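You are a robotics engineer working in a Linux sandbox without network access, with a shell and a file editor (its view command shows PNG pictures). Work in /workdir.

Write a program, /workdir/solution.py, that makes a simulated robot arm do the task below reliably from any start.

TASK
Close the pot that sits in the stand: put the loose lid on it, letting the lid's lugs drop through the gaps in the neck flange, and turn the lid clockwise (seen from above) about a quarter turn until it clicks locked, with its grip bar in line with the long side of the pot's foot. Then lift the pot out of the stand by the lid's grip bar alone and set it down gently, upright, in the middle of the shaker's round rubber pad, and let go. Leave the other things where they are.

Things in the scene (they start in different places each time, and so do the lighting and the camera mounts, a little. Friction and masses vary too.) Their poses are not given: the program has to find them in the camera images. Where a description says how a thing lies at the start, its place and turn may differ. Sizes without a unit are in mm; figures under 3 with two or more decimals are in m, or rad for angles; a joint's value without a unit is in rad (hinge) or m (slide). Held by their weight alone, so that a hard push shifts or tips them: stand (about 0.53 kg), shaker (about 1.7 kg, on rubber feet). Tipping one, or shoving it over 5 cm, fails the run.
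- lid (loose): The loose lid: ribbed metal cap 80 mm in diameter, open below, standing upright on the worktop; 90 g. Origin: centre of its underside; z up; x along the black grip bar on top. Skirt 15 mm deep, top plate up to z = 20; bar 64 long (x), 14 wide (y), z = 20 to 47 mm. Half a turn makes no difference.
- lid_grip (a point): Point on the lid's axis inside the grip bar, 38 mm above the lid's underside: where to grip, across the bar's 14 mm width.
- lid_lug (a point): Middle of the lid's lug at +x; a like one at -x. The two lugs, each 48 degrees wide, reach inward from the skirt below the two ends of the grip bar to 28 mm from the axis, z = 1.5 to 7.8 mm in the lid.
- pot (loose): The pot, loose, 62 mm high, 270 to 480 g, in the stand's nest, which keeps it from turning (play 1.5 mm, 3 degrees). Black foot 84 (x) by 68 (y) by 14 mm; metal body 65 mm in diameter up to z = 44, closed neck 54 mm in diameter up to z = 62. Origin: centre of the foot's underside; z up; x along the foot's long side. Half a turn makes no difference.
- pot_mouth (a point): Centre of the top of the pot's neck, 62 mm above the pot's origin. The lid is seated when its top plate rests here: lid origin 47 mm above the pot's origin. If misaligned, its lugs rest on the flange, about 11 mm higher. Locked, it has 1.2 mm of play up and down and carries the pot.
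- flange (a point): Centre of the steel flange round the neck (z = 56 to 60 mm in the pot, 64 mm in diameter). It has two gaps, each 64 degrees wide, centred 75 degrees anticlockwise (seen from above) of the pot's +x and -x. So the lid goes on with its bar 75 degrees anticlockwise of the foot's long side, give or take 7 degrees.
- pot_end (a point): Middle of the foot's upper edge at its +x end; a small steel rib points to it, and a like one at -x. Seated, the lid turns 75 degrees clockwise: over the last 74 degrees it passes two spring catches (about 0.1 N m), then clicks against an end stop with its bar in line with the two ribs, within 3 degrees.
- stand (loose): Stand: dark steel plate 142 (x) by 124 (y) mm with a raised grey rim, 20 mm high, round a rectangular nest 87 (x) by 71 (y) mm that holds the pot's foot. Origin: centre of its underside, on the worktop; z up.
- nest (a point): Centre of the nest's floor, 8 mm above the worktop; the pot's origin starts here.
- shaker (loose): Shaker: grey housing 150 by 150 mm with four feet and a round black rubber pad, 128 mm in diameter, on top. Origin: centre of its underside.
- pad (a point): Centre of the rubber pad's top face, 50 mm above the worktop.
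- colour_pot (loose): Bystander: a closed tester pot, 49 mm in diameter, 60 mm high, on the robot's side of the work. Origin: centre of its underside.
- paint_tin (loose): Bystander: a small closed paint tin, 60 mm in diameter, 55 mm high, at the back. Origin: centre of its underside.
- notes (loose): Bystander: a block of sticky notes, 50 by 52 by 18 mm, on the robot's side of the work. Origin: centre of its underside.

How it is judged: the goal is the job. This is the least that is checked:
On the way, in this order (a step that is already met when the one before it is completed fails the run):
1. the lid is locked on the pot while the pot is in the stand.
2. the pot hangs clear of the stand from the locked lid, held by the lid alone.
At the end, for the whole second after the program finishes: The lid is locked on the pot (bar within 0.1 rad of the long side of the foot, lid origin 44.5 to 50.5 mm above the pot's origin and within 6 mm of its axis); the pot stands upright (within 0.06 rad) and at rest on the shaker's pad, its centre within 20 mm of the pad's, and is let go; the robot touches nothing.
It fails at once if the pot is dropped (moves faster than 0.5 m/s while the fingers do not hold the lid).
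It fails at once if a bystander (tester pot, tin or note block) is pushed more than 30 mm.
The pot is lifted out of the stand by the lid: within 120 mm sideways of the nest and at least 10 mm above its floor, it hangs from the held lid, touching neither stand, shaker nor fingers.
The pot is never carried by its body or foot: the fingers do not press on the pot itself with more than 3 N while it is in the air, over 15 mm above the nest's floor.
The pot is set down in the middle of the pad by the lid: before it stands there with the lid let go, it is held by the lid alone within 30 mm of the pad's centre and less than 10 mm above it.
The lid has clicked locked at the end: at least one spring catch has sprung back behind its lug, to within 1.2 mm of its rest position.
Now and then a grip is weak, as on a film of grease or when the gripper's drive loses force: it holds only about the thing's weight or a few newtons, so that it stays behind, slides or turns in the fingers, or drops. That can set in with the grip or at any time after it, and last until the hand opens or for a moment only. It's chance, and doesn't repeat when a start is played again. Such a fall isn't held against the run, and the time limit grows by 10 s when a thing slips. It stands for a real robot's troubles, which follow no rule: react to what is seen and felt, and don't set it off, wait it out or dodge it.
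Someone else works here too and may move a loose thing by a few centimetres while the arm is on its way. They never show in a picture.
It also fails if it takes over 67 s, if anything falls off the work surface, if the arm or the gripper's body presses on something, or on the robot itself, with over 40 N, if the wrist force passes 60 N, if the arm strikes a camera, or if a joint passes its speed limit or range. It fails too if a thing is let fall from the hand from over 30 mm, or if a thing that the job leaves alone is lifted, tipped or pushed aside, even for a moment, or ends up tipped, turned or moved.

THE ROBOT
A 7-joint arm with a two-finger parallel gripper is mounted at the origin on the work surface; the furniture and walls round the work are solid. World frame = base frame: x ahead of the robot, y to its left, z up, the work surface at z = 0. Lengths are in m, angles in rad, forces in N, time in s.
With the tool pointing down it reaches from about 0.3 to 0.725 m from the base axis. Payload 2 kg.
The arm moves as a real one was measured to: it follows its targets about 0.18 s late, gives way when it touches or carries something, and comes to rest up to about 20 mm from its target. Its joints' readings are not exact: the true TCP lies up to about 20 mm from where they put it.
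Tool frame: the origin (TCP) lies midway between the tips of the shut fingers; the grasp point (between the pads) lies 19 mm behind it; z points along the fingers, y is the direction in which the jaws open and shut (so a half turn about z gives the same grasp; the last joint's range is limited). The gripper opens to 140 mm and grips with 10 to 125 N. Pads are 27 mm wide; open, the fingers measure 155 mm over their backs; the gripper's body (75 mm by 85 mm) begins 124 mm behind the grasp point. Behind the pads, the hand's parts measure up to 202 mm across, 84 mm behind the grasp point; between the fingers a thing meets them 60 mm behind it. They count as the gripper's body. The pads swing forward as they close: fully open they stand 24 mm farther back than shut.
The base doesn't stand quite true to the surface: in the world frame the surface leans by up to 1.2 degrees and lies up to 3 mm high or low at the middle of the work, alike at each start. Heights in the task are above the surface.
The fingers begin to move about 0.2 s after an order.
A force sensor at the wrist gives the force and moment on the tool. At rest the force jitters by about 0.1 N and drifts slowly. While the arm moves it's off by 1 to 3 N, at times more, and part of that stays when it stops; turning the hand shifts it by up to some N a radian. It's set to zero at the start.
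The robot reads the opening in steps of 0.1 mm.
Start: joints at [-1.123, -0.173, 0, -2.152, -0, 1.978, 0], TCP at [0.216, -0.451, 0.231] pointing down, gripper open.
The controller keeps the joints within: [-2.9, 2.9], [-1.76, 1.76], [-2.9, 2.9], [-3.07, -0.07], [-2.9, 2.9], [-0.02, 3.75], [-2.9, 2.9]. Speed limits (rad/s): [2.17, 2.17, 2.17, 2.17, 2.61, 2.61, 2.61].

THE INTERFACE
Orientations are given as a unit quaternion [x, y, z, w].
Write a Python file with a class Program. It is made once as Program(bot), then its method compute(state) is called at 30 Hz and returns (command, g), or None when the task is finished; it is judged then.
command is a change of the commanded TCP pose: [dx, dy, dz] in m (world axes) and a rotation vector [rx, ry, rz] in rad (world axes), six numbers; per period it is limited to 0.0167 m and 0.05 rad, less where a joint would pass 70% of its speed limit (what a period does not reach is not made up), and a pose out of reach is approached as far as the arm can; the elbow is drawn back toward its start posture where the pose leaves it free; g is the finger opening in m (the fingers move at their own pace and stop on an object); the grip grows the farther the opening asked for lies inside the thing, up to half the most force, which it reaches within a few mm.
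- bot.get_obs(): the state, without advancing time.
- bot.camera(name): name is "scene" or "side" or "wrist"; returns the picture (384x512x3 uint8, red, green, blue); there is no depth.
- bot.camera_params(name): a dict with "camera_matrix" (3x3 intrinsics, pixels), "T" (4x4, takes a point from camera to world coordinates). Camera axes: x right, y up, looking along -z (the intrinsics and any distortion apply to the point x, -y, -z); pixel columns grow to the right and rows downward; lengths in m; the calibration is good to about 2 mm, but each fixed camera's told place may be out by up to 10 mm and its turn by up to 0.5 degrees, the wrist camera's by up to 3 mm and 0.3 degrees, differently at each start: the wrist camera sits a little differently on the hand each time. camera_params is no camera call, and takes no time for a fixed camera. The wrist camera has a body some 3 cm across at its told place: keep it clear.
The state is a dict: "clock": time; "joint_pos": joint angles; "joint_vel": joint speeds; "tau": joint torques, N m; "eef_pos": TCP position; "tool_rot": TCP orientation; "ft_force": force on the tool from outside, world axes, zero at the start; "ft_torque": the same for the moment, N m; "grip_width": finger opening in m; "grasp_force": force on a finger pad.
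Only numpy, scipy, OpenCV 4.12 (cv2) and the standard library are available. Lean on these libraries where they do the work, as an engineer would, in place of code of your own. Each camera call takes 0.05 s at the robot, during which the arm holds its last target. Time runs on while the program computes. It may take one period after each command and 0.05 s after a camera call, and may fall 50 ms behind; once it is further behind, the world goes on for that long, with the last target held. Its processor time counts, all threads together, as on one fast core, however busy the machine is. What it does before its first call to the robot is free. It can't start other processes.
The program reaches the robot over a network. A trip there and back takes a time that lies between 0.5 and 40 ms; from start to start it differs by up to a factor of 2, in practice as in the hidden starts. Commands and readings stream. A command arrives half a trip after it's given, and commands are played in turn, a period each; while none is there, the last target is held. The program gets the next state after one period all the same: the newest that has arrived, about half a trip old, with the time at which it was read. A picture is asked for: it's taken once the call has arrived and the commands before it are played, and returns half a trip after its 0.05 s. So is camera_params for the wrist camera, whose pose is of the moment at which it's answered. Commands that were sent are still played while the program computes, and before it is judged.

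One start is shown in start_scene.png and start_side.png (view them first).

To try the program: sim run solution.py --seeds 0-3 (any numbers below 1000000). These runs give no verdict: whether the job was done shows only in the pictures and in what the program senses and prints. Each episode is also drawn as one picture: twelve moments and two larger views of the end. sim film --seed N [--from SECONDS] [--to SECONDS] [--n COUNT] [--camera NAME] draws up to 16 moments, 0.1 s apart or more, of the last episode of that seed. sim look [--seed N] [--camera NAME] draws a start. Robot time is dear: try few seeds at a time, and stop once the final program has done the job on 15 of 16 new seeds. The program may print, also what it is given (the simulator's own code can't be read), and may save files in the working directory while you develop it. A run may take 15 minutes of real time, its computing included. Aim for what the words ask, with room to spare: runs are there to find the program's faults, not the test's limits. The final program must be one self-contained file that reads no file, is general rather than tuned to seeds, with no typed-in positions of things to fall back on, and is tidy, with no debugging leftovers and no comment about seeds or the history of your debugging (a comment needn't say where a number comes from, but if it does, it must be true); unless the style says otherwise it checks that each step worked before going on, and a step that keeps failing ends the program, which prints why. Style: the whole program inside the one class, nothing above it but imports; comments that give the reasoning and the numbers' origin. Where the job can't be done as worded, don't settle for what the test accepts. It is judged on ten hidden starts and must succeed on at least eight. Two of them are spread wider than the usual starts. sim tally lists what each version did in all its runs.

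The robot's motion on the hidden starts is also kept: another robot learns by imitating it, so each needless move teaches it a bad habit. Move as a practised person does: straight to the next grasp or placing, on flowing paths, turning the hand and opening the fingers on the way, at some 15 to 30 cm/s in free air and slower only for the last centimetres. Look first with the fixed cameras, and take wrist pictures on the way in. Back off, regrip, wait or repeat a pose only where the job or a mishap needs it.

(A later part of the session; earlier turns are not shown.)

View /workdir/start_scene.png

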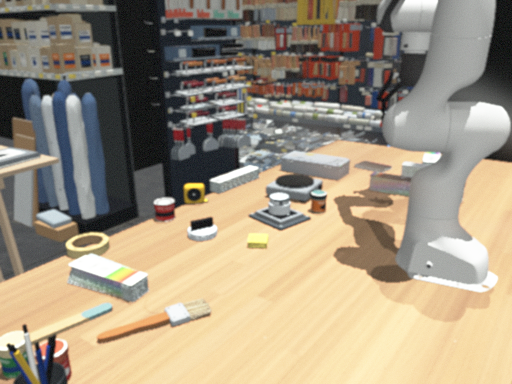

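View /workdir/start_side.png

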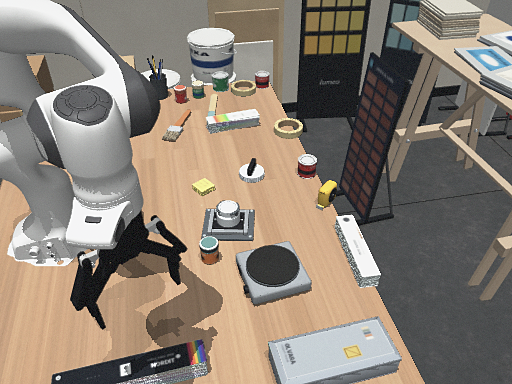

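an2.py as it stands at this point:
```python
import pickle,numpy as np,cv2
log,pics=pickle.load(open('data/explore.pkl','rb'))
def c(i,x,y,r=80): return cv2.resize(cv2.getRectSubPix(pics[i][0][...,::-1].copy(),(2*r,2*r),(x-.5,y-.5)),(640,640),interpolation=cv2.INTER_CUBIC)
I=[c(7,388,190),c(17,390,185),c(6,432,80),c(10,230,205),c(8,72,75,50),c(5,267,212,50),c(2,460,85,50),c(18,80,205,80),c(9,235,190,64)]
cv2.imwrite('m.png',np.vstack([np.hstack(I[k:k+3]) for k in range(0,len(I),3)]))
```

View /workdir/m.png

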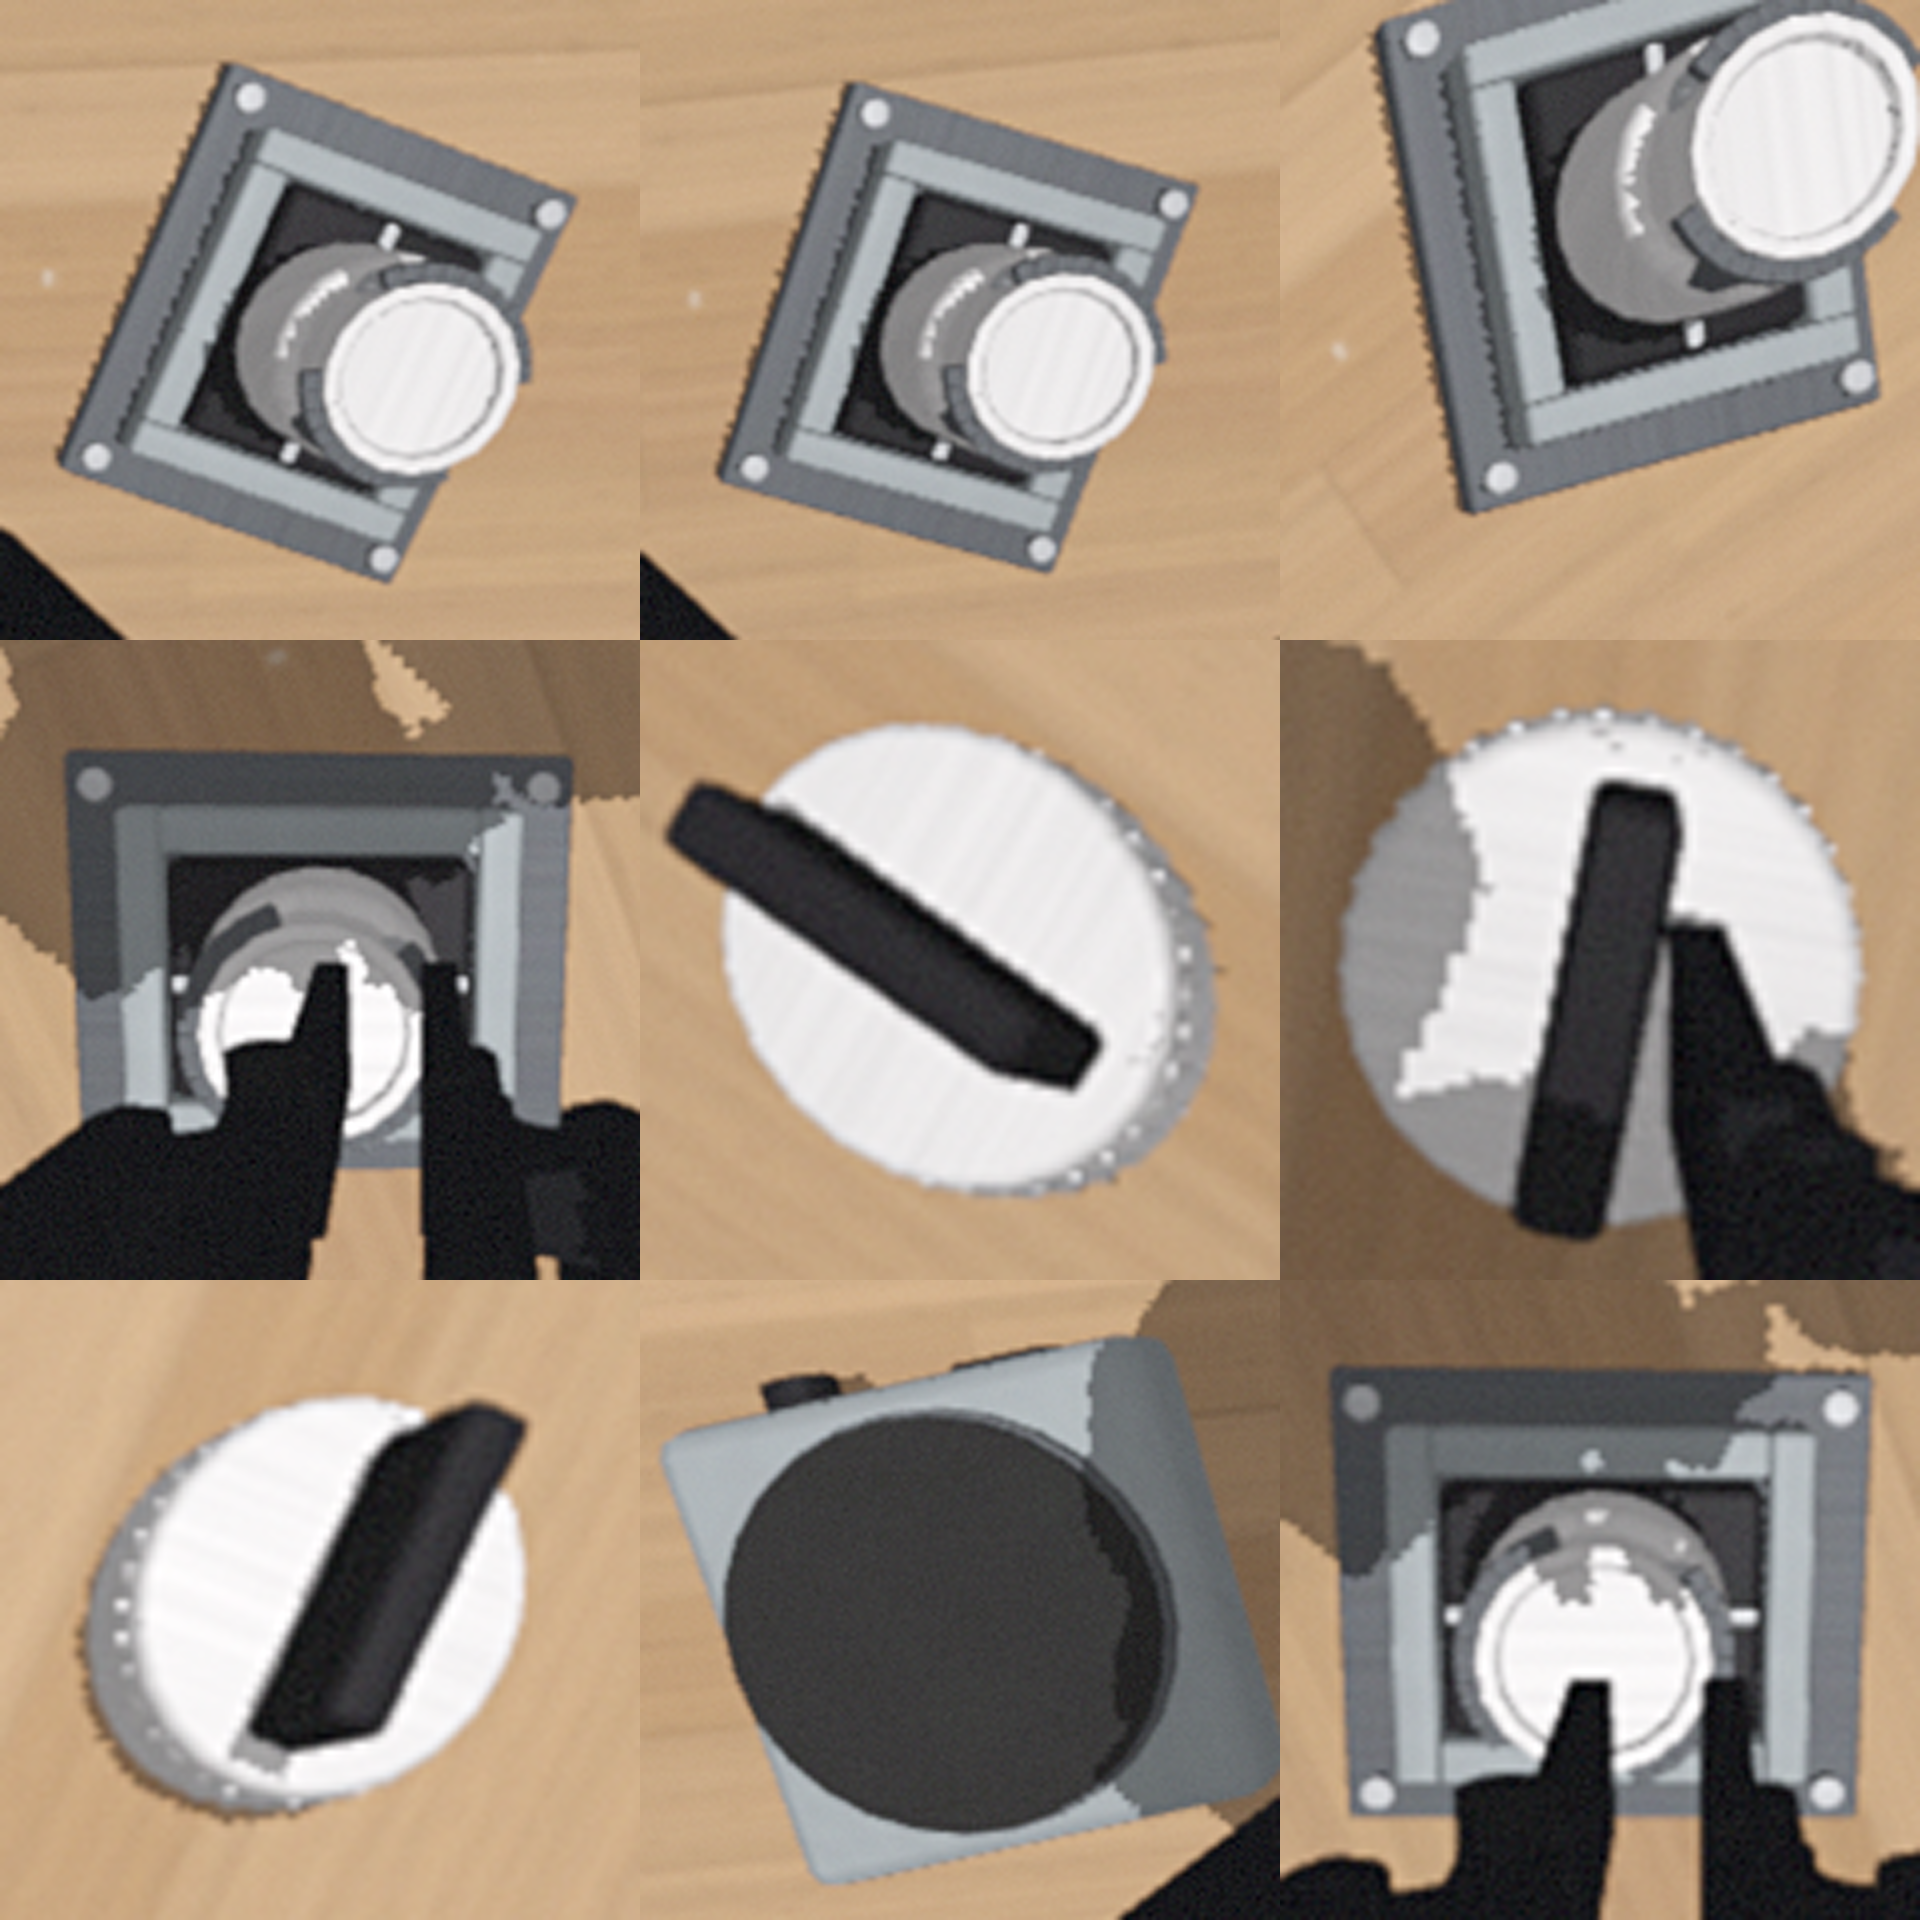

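```bash
cd /workdir; cat > vis.py <<'E'
import cv2
import numpy as np
from scipy.spatial.transform import Rotation


class Program:
    # ------------------------------------------------------------------ geometry

    @staticmethod
    def pose(pos=(0, 0, 0), rotvec=(0, 0, 0)):
        T = np.eye(4)
        T[:3, :3] = cv2.Rodrigues(np.array(rotvec, float))[0]
        T[:3, 3] = pos
        return T

    @classmethod
    def lifted(cls, height=0.0, turn=0.0):
        return cls.pose((0, 0, height), (0, 0, turn))

    @classmethod
    def moved(cls, T, step):
        """T shifted by step[:3] and turned about its own origin by step[3:], world axes."""
        out = cls.pose(T[:3, 3] + step[:3], step[3:])
        out[:3, :3] = out[:3, :3] @ T[:3, :3]
        return out

    @staticmethod
    def between(A, B):
        """The step for which moved(A, step) is B."""
        turn = Rotation.from_matrix(B[:3, :3] @ A[:3, :3].T)
        return np.r_[B[:3, 3] - A[:3, 3], turn.as_rotvec()]

    @staticmethod
    def apply(T, points):
        return points @ T[:3, :3].T + T[:3, 3]

    @staticmethod
    def heading(T):
        return np.arctan2(T[1, 0], T[0, 0])

    @staticmethod
    def box(length, width, *levels):
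        """Corners of a centred box; sizes in mm, result in m."""
        return np.array([(i * length / 2, j * width / 2, z)
                         for z in levels for i in (-1, 1) for j in (-1, 1)]) / 1000

    @staticmethod
    def drum(diameter, *levels):
        """Points round an upright cylinder; sizes in mm, result in m."""
        return np.array([(diameter / 2 * np.cos(a), diameter / 2 * np.sin(a), z)
                         for z in levels for a in np.arange(48) * np.pi / 24]) / 1000

    def build_models(self):
        """Each thing is a stack of convex parts, lowest first: (corners, brightness, edge).

        Brightness is relative to the wood. The edge says how the part's outline shows:
        "grey" against the coloured wood, "light" or "dark" against what lies behind it,
        or None if the part only hides others. Sizes are the task's, except the rim's
        outside and the housing's height, which were measured in wrist pictures.
        """
        lid = [(self.drum(80, 0, 19), 0.9, "grey"),
               (self.drum(78, 20), 1.35, None),
               (self.box(64, 14, 20, 47), 0.2, "dark")]
        body = (self.drum(65, 14, 44), 0.8, None)
        pot = [body,
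               (self.drum(64, 44, 60), 0.7, None),
               (self.drum(54, 62), 1.35, "light")]
        stand = [(self.box(142, 124, 0, 8), 0.6, "grey"),
                 (self.box(111, 95, 8, 20), 0.6, None),
                 (self.box(111, 95, 20), 0.95, "light"),
                 (self.box(87, 71, 20), 0.2, "dark")]
        shaker = [(self.box(150, 150, 8, 46), 0.6, "grey"),
                  (self.box(146, 146, 46), 0.9, None),
                  (self.drum(128, 47, 50), 0.27, "dark")]

        def raised(parts, height):
            return [(corners + (0, 0, height), *rest) for corners, *rest in parts]

        return {"lid": lid,
                "stand": stand + raised(pot, self.NEST),
                "shaker": shaker,
                "closed pot": raised([(self.box(84, 68, 0, 14), 0.2, "dark"), body], -self.SEAT) + lid}

    # -------------------------------------------------------------------- vision

    def make_view(self, image, K, T):
        """A picture with its camera, as two channels: brightness and wood colour.

        Both are scaled so that the worktop, which is most of the picture's middle, has
        the value 1 whatever the lighting. Grey things have a wood colour near 0, and
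        since it is a ratio, shadows hardly change it.
        """
        red, green, blue = cv2.split(image.astype(np.float32))
        light = red + green + blue
        colour = (red - blue) / (red + blue + 30)
        middle = np.s_[60:300:4, 100:400:4]
        wood = colour[middle] > 0.6 * np.percentile(colour[middle], 80)
        channels = cv2.merge([light / np.median(light[middle][wood]),
                              np.minimum(colour / np.median(colour[middle][wood]), 1.1)])
        T = T @ np.diag([1.0, -1, -1, 1])  # to OpenCV's camera axes
        return {"image": channels, "eye": T[:3, 3], "P": K @ np.linalg.inv(T)[:3],
                "hidden": np.zeros(image.shape[:2], np.uint8)}

    def project(self, view, points):
        h = self.apply(view["P"], points)
        return h[:, :2] / np.maximum(h[:, 2:], 0.01)

    @staticmethod
    def paint(canvas, pixels, value, margin=0):
        hull = cv2.convexHull(np.round(pixels * 8).astype(np.int32))
        cv2.fillConvexPoly(canvas, hull, value, shift=3)
        if margin:
            cv2.polylines(canvas, [hull], True, value, 2 * margin, shift=3)

    def hide_fingers(self, view, tcp, opening):
        """Mask the hand: blocks in the tool frame, sized to cover it in wrist pictures."""
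        half = opening * 500
        back = 24 * (opening / 0.14) ** 3  # the pads swing back 24 mm as they open
        tip = [(16, half - 3, 2 - back), (16, half + 13, 2 - back),
               (16, half - 3, -70 - back), (16, half + 18, -70 - back)]
        knuckle = [(20, half, -36 - back), (20, half + 30, -36 - back), (20, half + 30, -90), (20, half, -90)]
        link = [(24, half, -60 - back), (24, half + 42, -60 - back), (30, 75, -160), (30, 0, -160)]
        for part in (tip, knuckle, link):
            for side in (-1, 1):
                corners = np.array([(i * x, side * y, z) for x, y, z in part for i in (-1, 1)]) / 1000
                self.paint(view["hidden"], self.project(view, self.apply(tcp, corners)), 1, 1)

    def search(self, view, name, centres, reach):
        """Rough poses of a thing within `reach` of each centre, as (score, pose), best first.

        The picture is warped onto the level plane under the thing, where a shift of the
        thing is a shift of its image, and matched with drawings of it 15 degrees apart.
        """
        parts = self.models[name]
        size = np.linalg.norm(parts[0][0][:, :2], axis=1).max()
        cell = size / 20
        half, slack = 28, int(reach / cell) + 1
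        side = 2 * (half + slack) + 1
        image = view["image"].copy()
        image[view["hidden"] > 0] = 1
        turns = np.radians(np.arange(0, 90 if name == "shaker" else 180, 15))
        found = []
        for centre in centres:
            eye = view["eye"] - centre
            level = parts[-1][0][:, 2].max() / 3
            x0, y0 = centre[:2] - (half + slack) * cell
            to_world = np.array([[cell, 0, x0], [0, cell, y0], [0, 0, centre[2] + level], [0, 0, 1]])
            patch = cv2.warpPerspective(image, view["P"] @ to_world, (side, side), borderValue=(1, 1),
                                        flags=cv2.INTER_LINEAR | cv2.WARP_INVERSE_MAP) - 1
            matches = []
            for turn in turns:
                drawing = np.zeros((4 * half + 2, 4 * half + 2, 2), np.float32)
                spin = self.lifted(0, turn)
                for corners, brightness, _ in parts:
                    rays = self.apply(spin, corners) - eye
                    flat = eye[:2] + rays[:, :2] * (level - eye[2]) / rays[:, 2:]
                    self.paint(drawing, 2 * (flat / cell + half) + 0.5, (brightness - 1, -1))
                drawing = cv2.resize(drawing, None, fx=0.5, fy=0.5, interpolation=cv2.INTER_AREA)
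                _, score, _, at = cv2.minMaxLoc(cv2.matchTemplate(patch, drawing, cv2.TM_CCOEFF_NORMED))
                matches.append((score, turn, at))
            score, turn, at = max(matches)
            found.append((score, self.pose(centre + np.r_[np.subtract(at, slack) * cell, 0], (0, 0, turn))))
        return sorted(found, key=lambda match: -match[0])

    def outline(self, view, name, T):
        """Visible outline points of a thing at T, 2 pixels apart: points, image normals, edges."""
        hidden = view["hidden"].copy()
        rows, cols = hidden.shape
        points, normals, edges = [], [], []
        for corners, _, edge in reversed(self.models[name]):
            pixels = self.project(view, self.apply(T, corners))
            if edge:
                ring = cv2.convexHull(pixels.astype(np.float32), returnPoints=False).ravel()
                ring = np.r_[ring, ring[0]]
                sides = np.diff(pixels[ring], axis=0)
                lengths = np.linalg.norm(sides, axis=1)
                starts = np.r_[0, np.cumsum(lengths)]
                along = np.arange(0.5, starts[-1], max(2, starts[-1] / 400))
                k = np.searchsorted(starts, along) - 1
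                share = ((along - starts[k]) / lengths[k])[:, None]
                spots = corners[ring[k]] * (1 - share) + corners[ring[k + 1]] * share
                u, v = np.round(self.project(view, self.apply(T, spots))).astype(int).T
                seen = (u > 3) & (u < cols - 4) & (v > 3) & (v < rows - 4)
                seen[seen] = hidden[v[seen], u[seen]] == 0
                points.append(spots[seen])
                normals.append((sides[k, ::-1] * (1, -1) / lengths[k, None])[seen])
                edges += [edge] * int(seen.sum())
            self.paint(hidden, pixels, 1)
        return np.vstack(points), np.vstack(normals), np.array(edges)

    def fit(self, view, name, start, spread):
        """Refine a pose until the model's outline lies on the picture's edges.

        `spread` is how far each of the six coordinates is expected to be from `start`.
        Returns the pose and the share of the outline that found its edge within a pixel.
        """
        T = start
        for reach in (7, 4, 2.5, 2):
            points, normals, edges = self.outline(view, name, T)
            if len(points) < 30:
                return start, 0.0
            world = self.apply(T, points)
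            pixels = self.project(view, world)
            offsets = np.arange(-reach - 1, reach + 1.01, 0.5)
            grid = (pixels[:, None] + normals[:, None] * offsets[:, None]).astype(np.float32)
            light, colour = cv2.split(cv2.remap(view["image"], grid, None, cv2.INTER_LINEAR,
                                                borderMode=cv2.BORDER_REPLICATE))
            kind = edges[:, None]
            profile = np.where(kind == "grey", colour, np.where(kind == "dark", light, -light))
            rise = np.maximum(profile[:, 2:] - profile[:, :-2], 0)
            offsets = offsets[1:-1]
            peak = np.argmax(rise * np.exp(-0.5 * (offsets / reach) ** 2), axis=1)
            near = (rise * (np.abs(offsets - offsets[peak, None]) < 1.1)) ** 2
            gap = near @ offsets / (near.sum(axis=1) + 1e-9)
            clear = near.max(axis=1) > 0.06 ** 2

            # Pixels along the normal per unit of each pose coordinate.
            M = view["P"][:, :3]
            depth = self.apply(view["P"], world)[:, 2:]
            slope = (normals @ M[:2] - np.sum(normals * pixels, axis=1)[:, None] * M[2]) / depth
            J = np.hstack([slope, np.cross(world - T[:3, 3], slope)])
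            prior = np.diag(1 / np.square(spread))
            step, back = np.zeros(6), self.between(T, start)
            for _ in range(4):
                weight = clear / (1 + ((gap - J @ step) / (reach / 3)) ** 2) ** 2
                step = np.linalg.solve((J.T * weight) @ J + prior, (J.T * weight) @ gap + prior @ back)
            T = self.moved(T, step)
        self.dbg = (pixels, normals, gap, gap - J @ step, clear, edges, points)  #DBG
        return T, float(np.mean(clear & (np.abs(gap - J @ step) < 1)))
E
cat > t1.py <<'E'
import pickle,glob,time,numpy as np,cv2
from vis import Program
cv2.setNumThreads(1)
np.set_printoptions(precision=1,suppress=True,linewidth=200)
p=Program();p.NEST=.008;p.SEAT=.047;p.models=p.build_models()
d=pickle.load(open(sorted(glob.glob('data/start*'))[0],'rb'));P=d['side'][1]
C=[np.array([x,y,0]) for x in np.arange(.35,.7,.15) for y in np.arange(-.375,.5,.15)]
O=[]
for i in range(6,18):
    im=cv2.imread(f'pics/look_{i}.png');v=p.make_view(im[...,::-1],P['camera_matrix'],P['T'])
    o=cv2.resize(im,None,fx=2,fy=2)
    for n in('lid','stand','shaker'):
        t=time.process_time();f=p.search(v,n,C,.08);t=time.process_time()-t
        T,q=p.fit(v,n,f[0][1],[.02,.02,.001,.005,.005,.3])
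        other=[s for s,X in f if np.linalg.norm(X[:3,3]-f[0][1][:3,3])>.05][0]
        print(i,n,'%.2f %.2f q%.2f t%.2f'%(f[0][0],other,q,t),T[:3,3]*1e3,'%.0f'%np.degrees(p.heading(T)))
        for u in p.dbg[0]: cv2.circle(o,tuple((u*2+.5).astype(int)),1,(0,255,0),-1)
    O.append(o[200:680,280:760])
cv2.imwrite('m.png',np.vstack([np.hstack(O[k:k+4]) for k in (0,4,8)]))
E
python3 t1.py
cat > t2.py <<'E'
import pickle,glob,time,numpy as np,cv2
from vis import Program,Rotation as R
cv2.setNumThreads(1)
np.set_printoptions(precision=1,suppress=True,linewidth=200)
p=Program();p.NEST=.008;p.SEAT=.047;p.models=p.build_models()
log,pics=pickle.load(open('data/explore.pkl','rb'))
H=lambda s:p.pose(s['eef_pos'],R.from_quat(s['tool_rot']).as_rotvec())
X=np.linalg.inv(H(pics[0][4]))@pics[0][1]['T']
G={'lid':[.558,-.064,0],'stand':[.56,.256,0],'shaker':[.53,-.28,0]}
O=[];L=[]
for i,(im,P,a,b,c) in enumerate(pics):
    tcp=p.moved(H(a),p.between(H(a),H(b))*(1-.05/(b['clock']-a['clock'])))
    v=p.make_view(im,P['camera_matrix'],tcp@X);p.hide_fingers(v,tcp,b['grip_width'])
    o=im[...,::-1].copy();o[v['hidden']>0,0]=160;o=cv2.resize(o,None,fx=2,fy=2)
    for n in G:
        t=time.process_time();f=p.search(v,n,[np.array(G[n])],.06);t1=time.process_time()
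        if f[0][0]<.45: continue
        T,q=p.fit(v,n,f[0][1],[.02,.02,.02,.02,.02,.3]);t2=time.process_time()
        px,nr,gap,res,cl,ed,pts=p.dbg
        key=np.array([e+('T' if z>.06 else '') for e,z in zip(ed,pts[:,2])])
        L.append(f"{n} {i:2d} s{f[0][0]:.2f} q{q:.2f} n{len(px)} {t1-t:.3f} {t2-t1:.3f} {T[:3,3]*1e3} {np.degrees(T[:2,2])} {np.degrees(p.heading(T)):.1f} "+' '.join('%s %.2f/%.2f'%(k,np.median(res[key==k]),np.median(abs(res[key==k]))) for k in sorted(set(key))))
        for u,r,k in zip(px+nr*gap[:,None],res,cl): cv2.circle(o,tuple((u*2+1).astype(int)),1,(0,255,0) if k and abs(r)<1 else (0,0,255),-1)
    O.append(o)
print('\n'.join(sorted(L)))
O=[O[i] for i in(0,5,7,10,16,19)]
cv2.imwrite('m2.png',np.vstack([np.hstack(O[k:k+2]) for k in (0,2,4)]))
E
python3 t2.py
```

View /workdir/m.png

View /workdir/m2.png

```text
6 lid 0.93 0.50 q0.95 t0.41 [561.1 -86.8  -0. ] 90
6 stand 0.87 0.72 q0.76 t0.30 [555.1 216.4  -0.2] 162
6 shaker 0.85 0.59 q0.60 t0.12 [ 535.5 -305.1    0.2] 2
7 lid 0.90 0.53 q0.95 t0.54 [617.   46.2  -0. ] 164
7 stand 0.83 0.74 q0.95 t0.28 [ 428.4 -257.7   -0.5] 21
7 shaker 0.90 0.53 q0.55 t0.13 [443.3 241.7  -0.1] -5
8 lid 0.88 0.52 q0.86 t0.49 [580.5 236.4   0. ] 87
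8 stand 0.87 0.75 q0.49 t0.30 [487.6  13.9  -0.1] 162
8 shaker 0.89 0.64 q0.58 t0.16 [ 540.7 -293.    -0. ] 74
9 lid 0.89 0.55 q0.84 t0.46 [431.4 -19.9  -0. ] 110
9 stand 0.78 0.66 q0.35 t0.40 [531.1 199.2   0. ] 169
9 shaker 0.88 0.49 q0.64 t0.19 [527.2 189.4  -0.2] 77
10 lid 0.83 0.51 q0.87 t0.59 [545.9 163.8  -0. ] 63
10 stand 0.66 0.54 q0.72 t0.42 [530.2 -75.5  -0.3] 158
10 shaker 0.68 0.46 q0.63 t0.19 [ 539.8 -247.7    0. ] 77
11 lid 0.91 0.51 q0.88 t0.64 [ 434.7 -360.9   -0. ] 61
11 stand 0.88 0.75 q0.60 t0.42 [464.5 156.7  -0.2] 173
11 shaker 0.82 0.64 q0.56 t0.17 [569.  -97.5  -0.1] 73
12 lid 0.89 0.52 q0.75 t0.60 [ 592.2 -192.6   -0.1] 166
12 stand 0.73 0.68 q0.60 t0.36 [490.7 254.1  -0.1] -5
12 shaker 0.70 0.56 q0.63 t0.19 [428.8 -16.   -0.2] -10
13 lid 0.83 0.52 q0.87 t0.65 [593.6 -84.7  -0. ] 87
13 stand 0.82 0.58 q0.60 t0.30 [470.5 223.8  -0.1] 166
13 shaker 0.68 0.63 q0.60 t0.14 [ 403.6 -206.7   -0.1] 5
14 lid 0.87 0.54 q0.90 t0.43 [ 549.3 -251.3   -0.1] 95
14 stand 0.79 0.53 q0.88 t0.31 [397.4 106.2  -0.3] 14
14 shaker 0.69 0.61 q0.60 t0.17 [482.5 293.1  -0. ] -6
15 lid 0.84 0.53 q0.65 t0.58 [ 482.9 -148.8   -0.1] 142
15 stand 0.84 0.55 q0.58 t0.36 [505.2 160.9  -0.1] 8
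15 shaker 0.61 0.58 q0.22 t0.17 [493.5 108.   -0. ] 37
16 lid 0.84 0.52 q0.92 t0.52 [ 523.1 -148.8   -0.1] 14
16 stand 0.84 0.57 q0.73 t0.29 [461.8 230.9  -0.2] 162
16 shaker 0.60 0.60 q0.52 t0.13 [ 477.  -370.8    0.2] 1
17 lid 0.86 0.53 q0.89 t0.44 [ 492.4 -383.9   -0. ] 57
17 stand 0.86 0.71 q0.58 t0.35 [ 470.1 -172.5   -0.3] 159
17 shaker 0.83 0.60 q0.50 t0.14 [461.2 117.3  -0.1] 78
lid  2 s0.94 q0.67 n151 0.025 0.005 [569.8 -78.9  -1.5] [-0.5  0.3] 85.9 dark -1.12/1.17 grey 0.07/0.19
lid  3 s0.96 q0.75 n153 0.021 0.004 [571.3 -77.5   7.5] [-2.8  0.2] 90.7 dark -1.23/1.23 grey 0.07/0.22
lid  4 s0.79 q0.85 n119 0.023 0.005 [573.6 -74.5   9.3] [-1.2 -0.3] 91.9 dark -0.49/0.53 grey 0.09/0.24
lid  5 s0.68 q0.90 n121 0.021 0.004 [573.4 -72.    9.6] [ 0.1 -0.5] 89.9 dark -0.08/0.11 grey 0.10/0.33
lid  7 s0.80 q0.75 n126 0.025 0.005 [578.2 -74.3   3.1] [-0.4  0.3] 92.2 dark -0.72/0.72 grey 0.19/0.33
lid  8 s0.94 q0.78 n181 0.022 0.005 [578.6 -69.6  10.5] [-2.4 -0.6] 92.5 dark -0.79/0.82 grey 0.09/0.21
lid 17 s0.60 q0.94 n82 0.023 0.004 [576.5 -74.2  14.2] [ 0.5 -0.2] 90.2 dark -0.09/0.10 grey 0.05/0.16
lid 19 s0.95 q0.75 n142 0.023 0.004 [573.8 -75.9   0.5] [-1.1  0.4] 86.7 dark -0.92/0.96 grey 0.06/0.21
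shaker  0 s0.78 q0.60 n211 0.016 0.010 [ 539.4 -303.3  -10.9] [-1.8 -0.9] 4.5 dark 0.53/0.63 grey -0.51/0.53
shaker  1 s0.89 q0.55 n284 0.015 0.006 [ 539.4 -300.5  -10.4] [-0.7 -1.4] 5.7 dark 1.44/1.49 grey -0.15/0.30
shaker  2 s0.54 q0.66 n175 0.009 0.006 [ 542.9 -301.   -13.2] [-0.1  1.1] 6.0 dark 1.57/1.57 grey -0.06/0.13
shaker 18 s0.77 q0.58 n264 0.008 0.005 [ 540.3 -309.3   -8.7] [0.1 1.3] 4.2 dark 0.68/0.99 grey -0.17/0.27
shaker 19 s0.65 q0.31 n272 0.009 0.007 [ 515.5 -300.9   -2.3] [-0.6 -0.1] 6.3 dark -0.01/1.05 grey 0.03/0.32
stand  6 s0.85 q0.95 n430 0.018 0.008 [581.1 252.   -2.8] [-1.7  2.1] 157.6 dark 0.30/0.42 grey -0.21/0.31 light -0.10/0.29 lightT 0.02/0.14
stand  7 s0.85 q0.99 n381 0.017 0.007 [585.9 253.2  -1.4] [-2.2  1.9] 157.2 dark 0.21/0.29 grey -0.20/0.20 light 0.12/0.20 lightT 0.13/0.15
stand  9 s0.67 q0.96 n317 0.018 0.008 [586.4 257.3   1.8] [-2.5  1.2] 157.1 dark 0.04/0.13 grey 0.00/0.07 light 0.11/0.28 lightT -0.02/0.18
stand 10 s0.56 q0.84 n303 0.030 0.015 [584.8 258.2   2.7] [-2.  -0.2] 157.3 dark -0.62/0.63 grey -0.04/0.13 light 0.19/0.34 lightT 5.67/5.67
stand 11 s0.55 q0.85 n304 0.024 0.013 [584.9 258.4   2.9] [-2.2 -0.9] 157.2 dark -0.55/0.59 grey -0.06/0.16 light 0.22/0.35 lightT 6.78/6.78
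stand 12 s0.55 q0.82 n296 0.023 0.013 [584.8 258.5   2.4] [-2.5  1.1] 157.2 dark -0.05/0.12 grey -0.01/0.10 light 0.91/0.93 lightT -0.11/0.23
stand 13 s0.54 q0.84 n293 0.016 0.007 [584.7 258.3   2.9] [-2.1 -0.1] 157.3 dark -0.59/0.59 grey -0.04/0.11 light 0.28/0.42 lightT 5.51/5.51
stand 14 s0.59 q0.73 n348 0.016 0.007 [584.3 258.1   4.1] [-1.8 -0.9] 157.9 dark -0.21/0.54 grey -0.16/0.27 light 0.06/0.29 lightT 5.03/5.03
stand 15 s0.52 q0.34 n296 0.021 0.008 [581.3 255.4   3.6] [ 0.5 -1.2] 161.2 dark 0.36/1.18 grey -0.22/1.09 light -0.15/0.81 lightT 6.61/6.61
stand 16 s0.51 q0.98 n241 0.021 0.009 [585.2 255.5   1.9] [-1.2  1. ] 157.1 dark 0.15/0.18 grey 0.00/0.09 light -0.06/0.12 lightT 1.32/1.32
stand 17 s0.88 q0.98 n414 0.018 0.007 [585.7 249.4  -2.9] [-2.   1.8] 157.2 dark 0.35/0.35 grey -0.14/0.14 light -0.02/0.24 lightT 0.25/0.26
stand 18 s0.70 q1.00 n258 0.016 0.006 [585.1 253.2  -7.6] [-2.3 -0.2] 157.2 dark 0.19/0.23 grey -0.13/0.35 light -0.00/0.15
```

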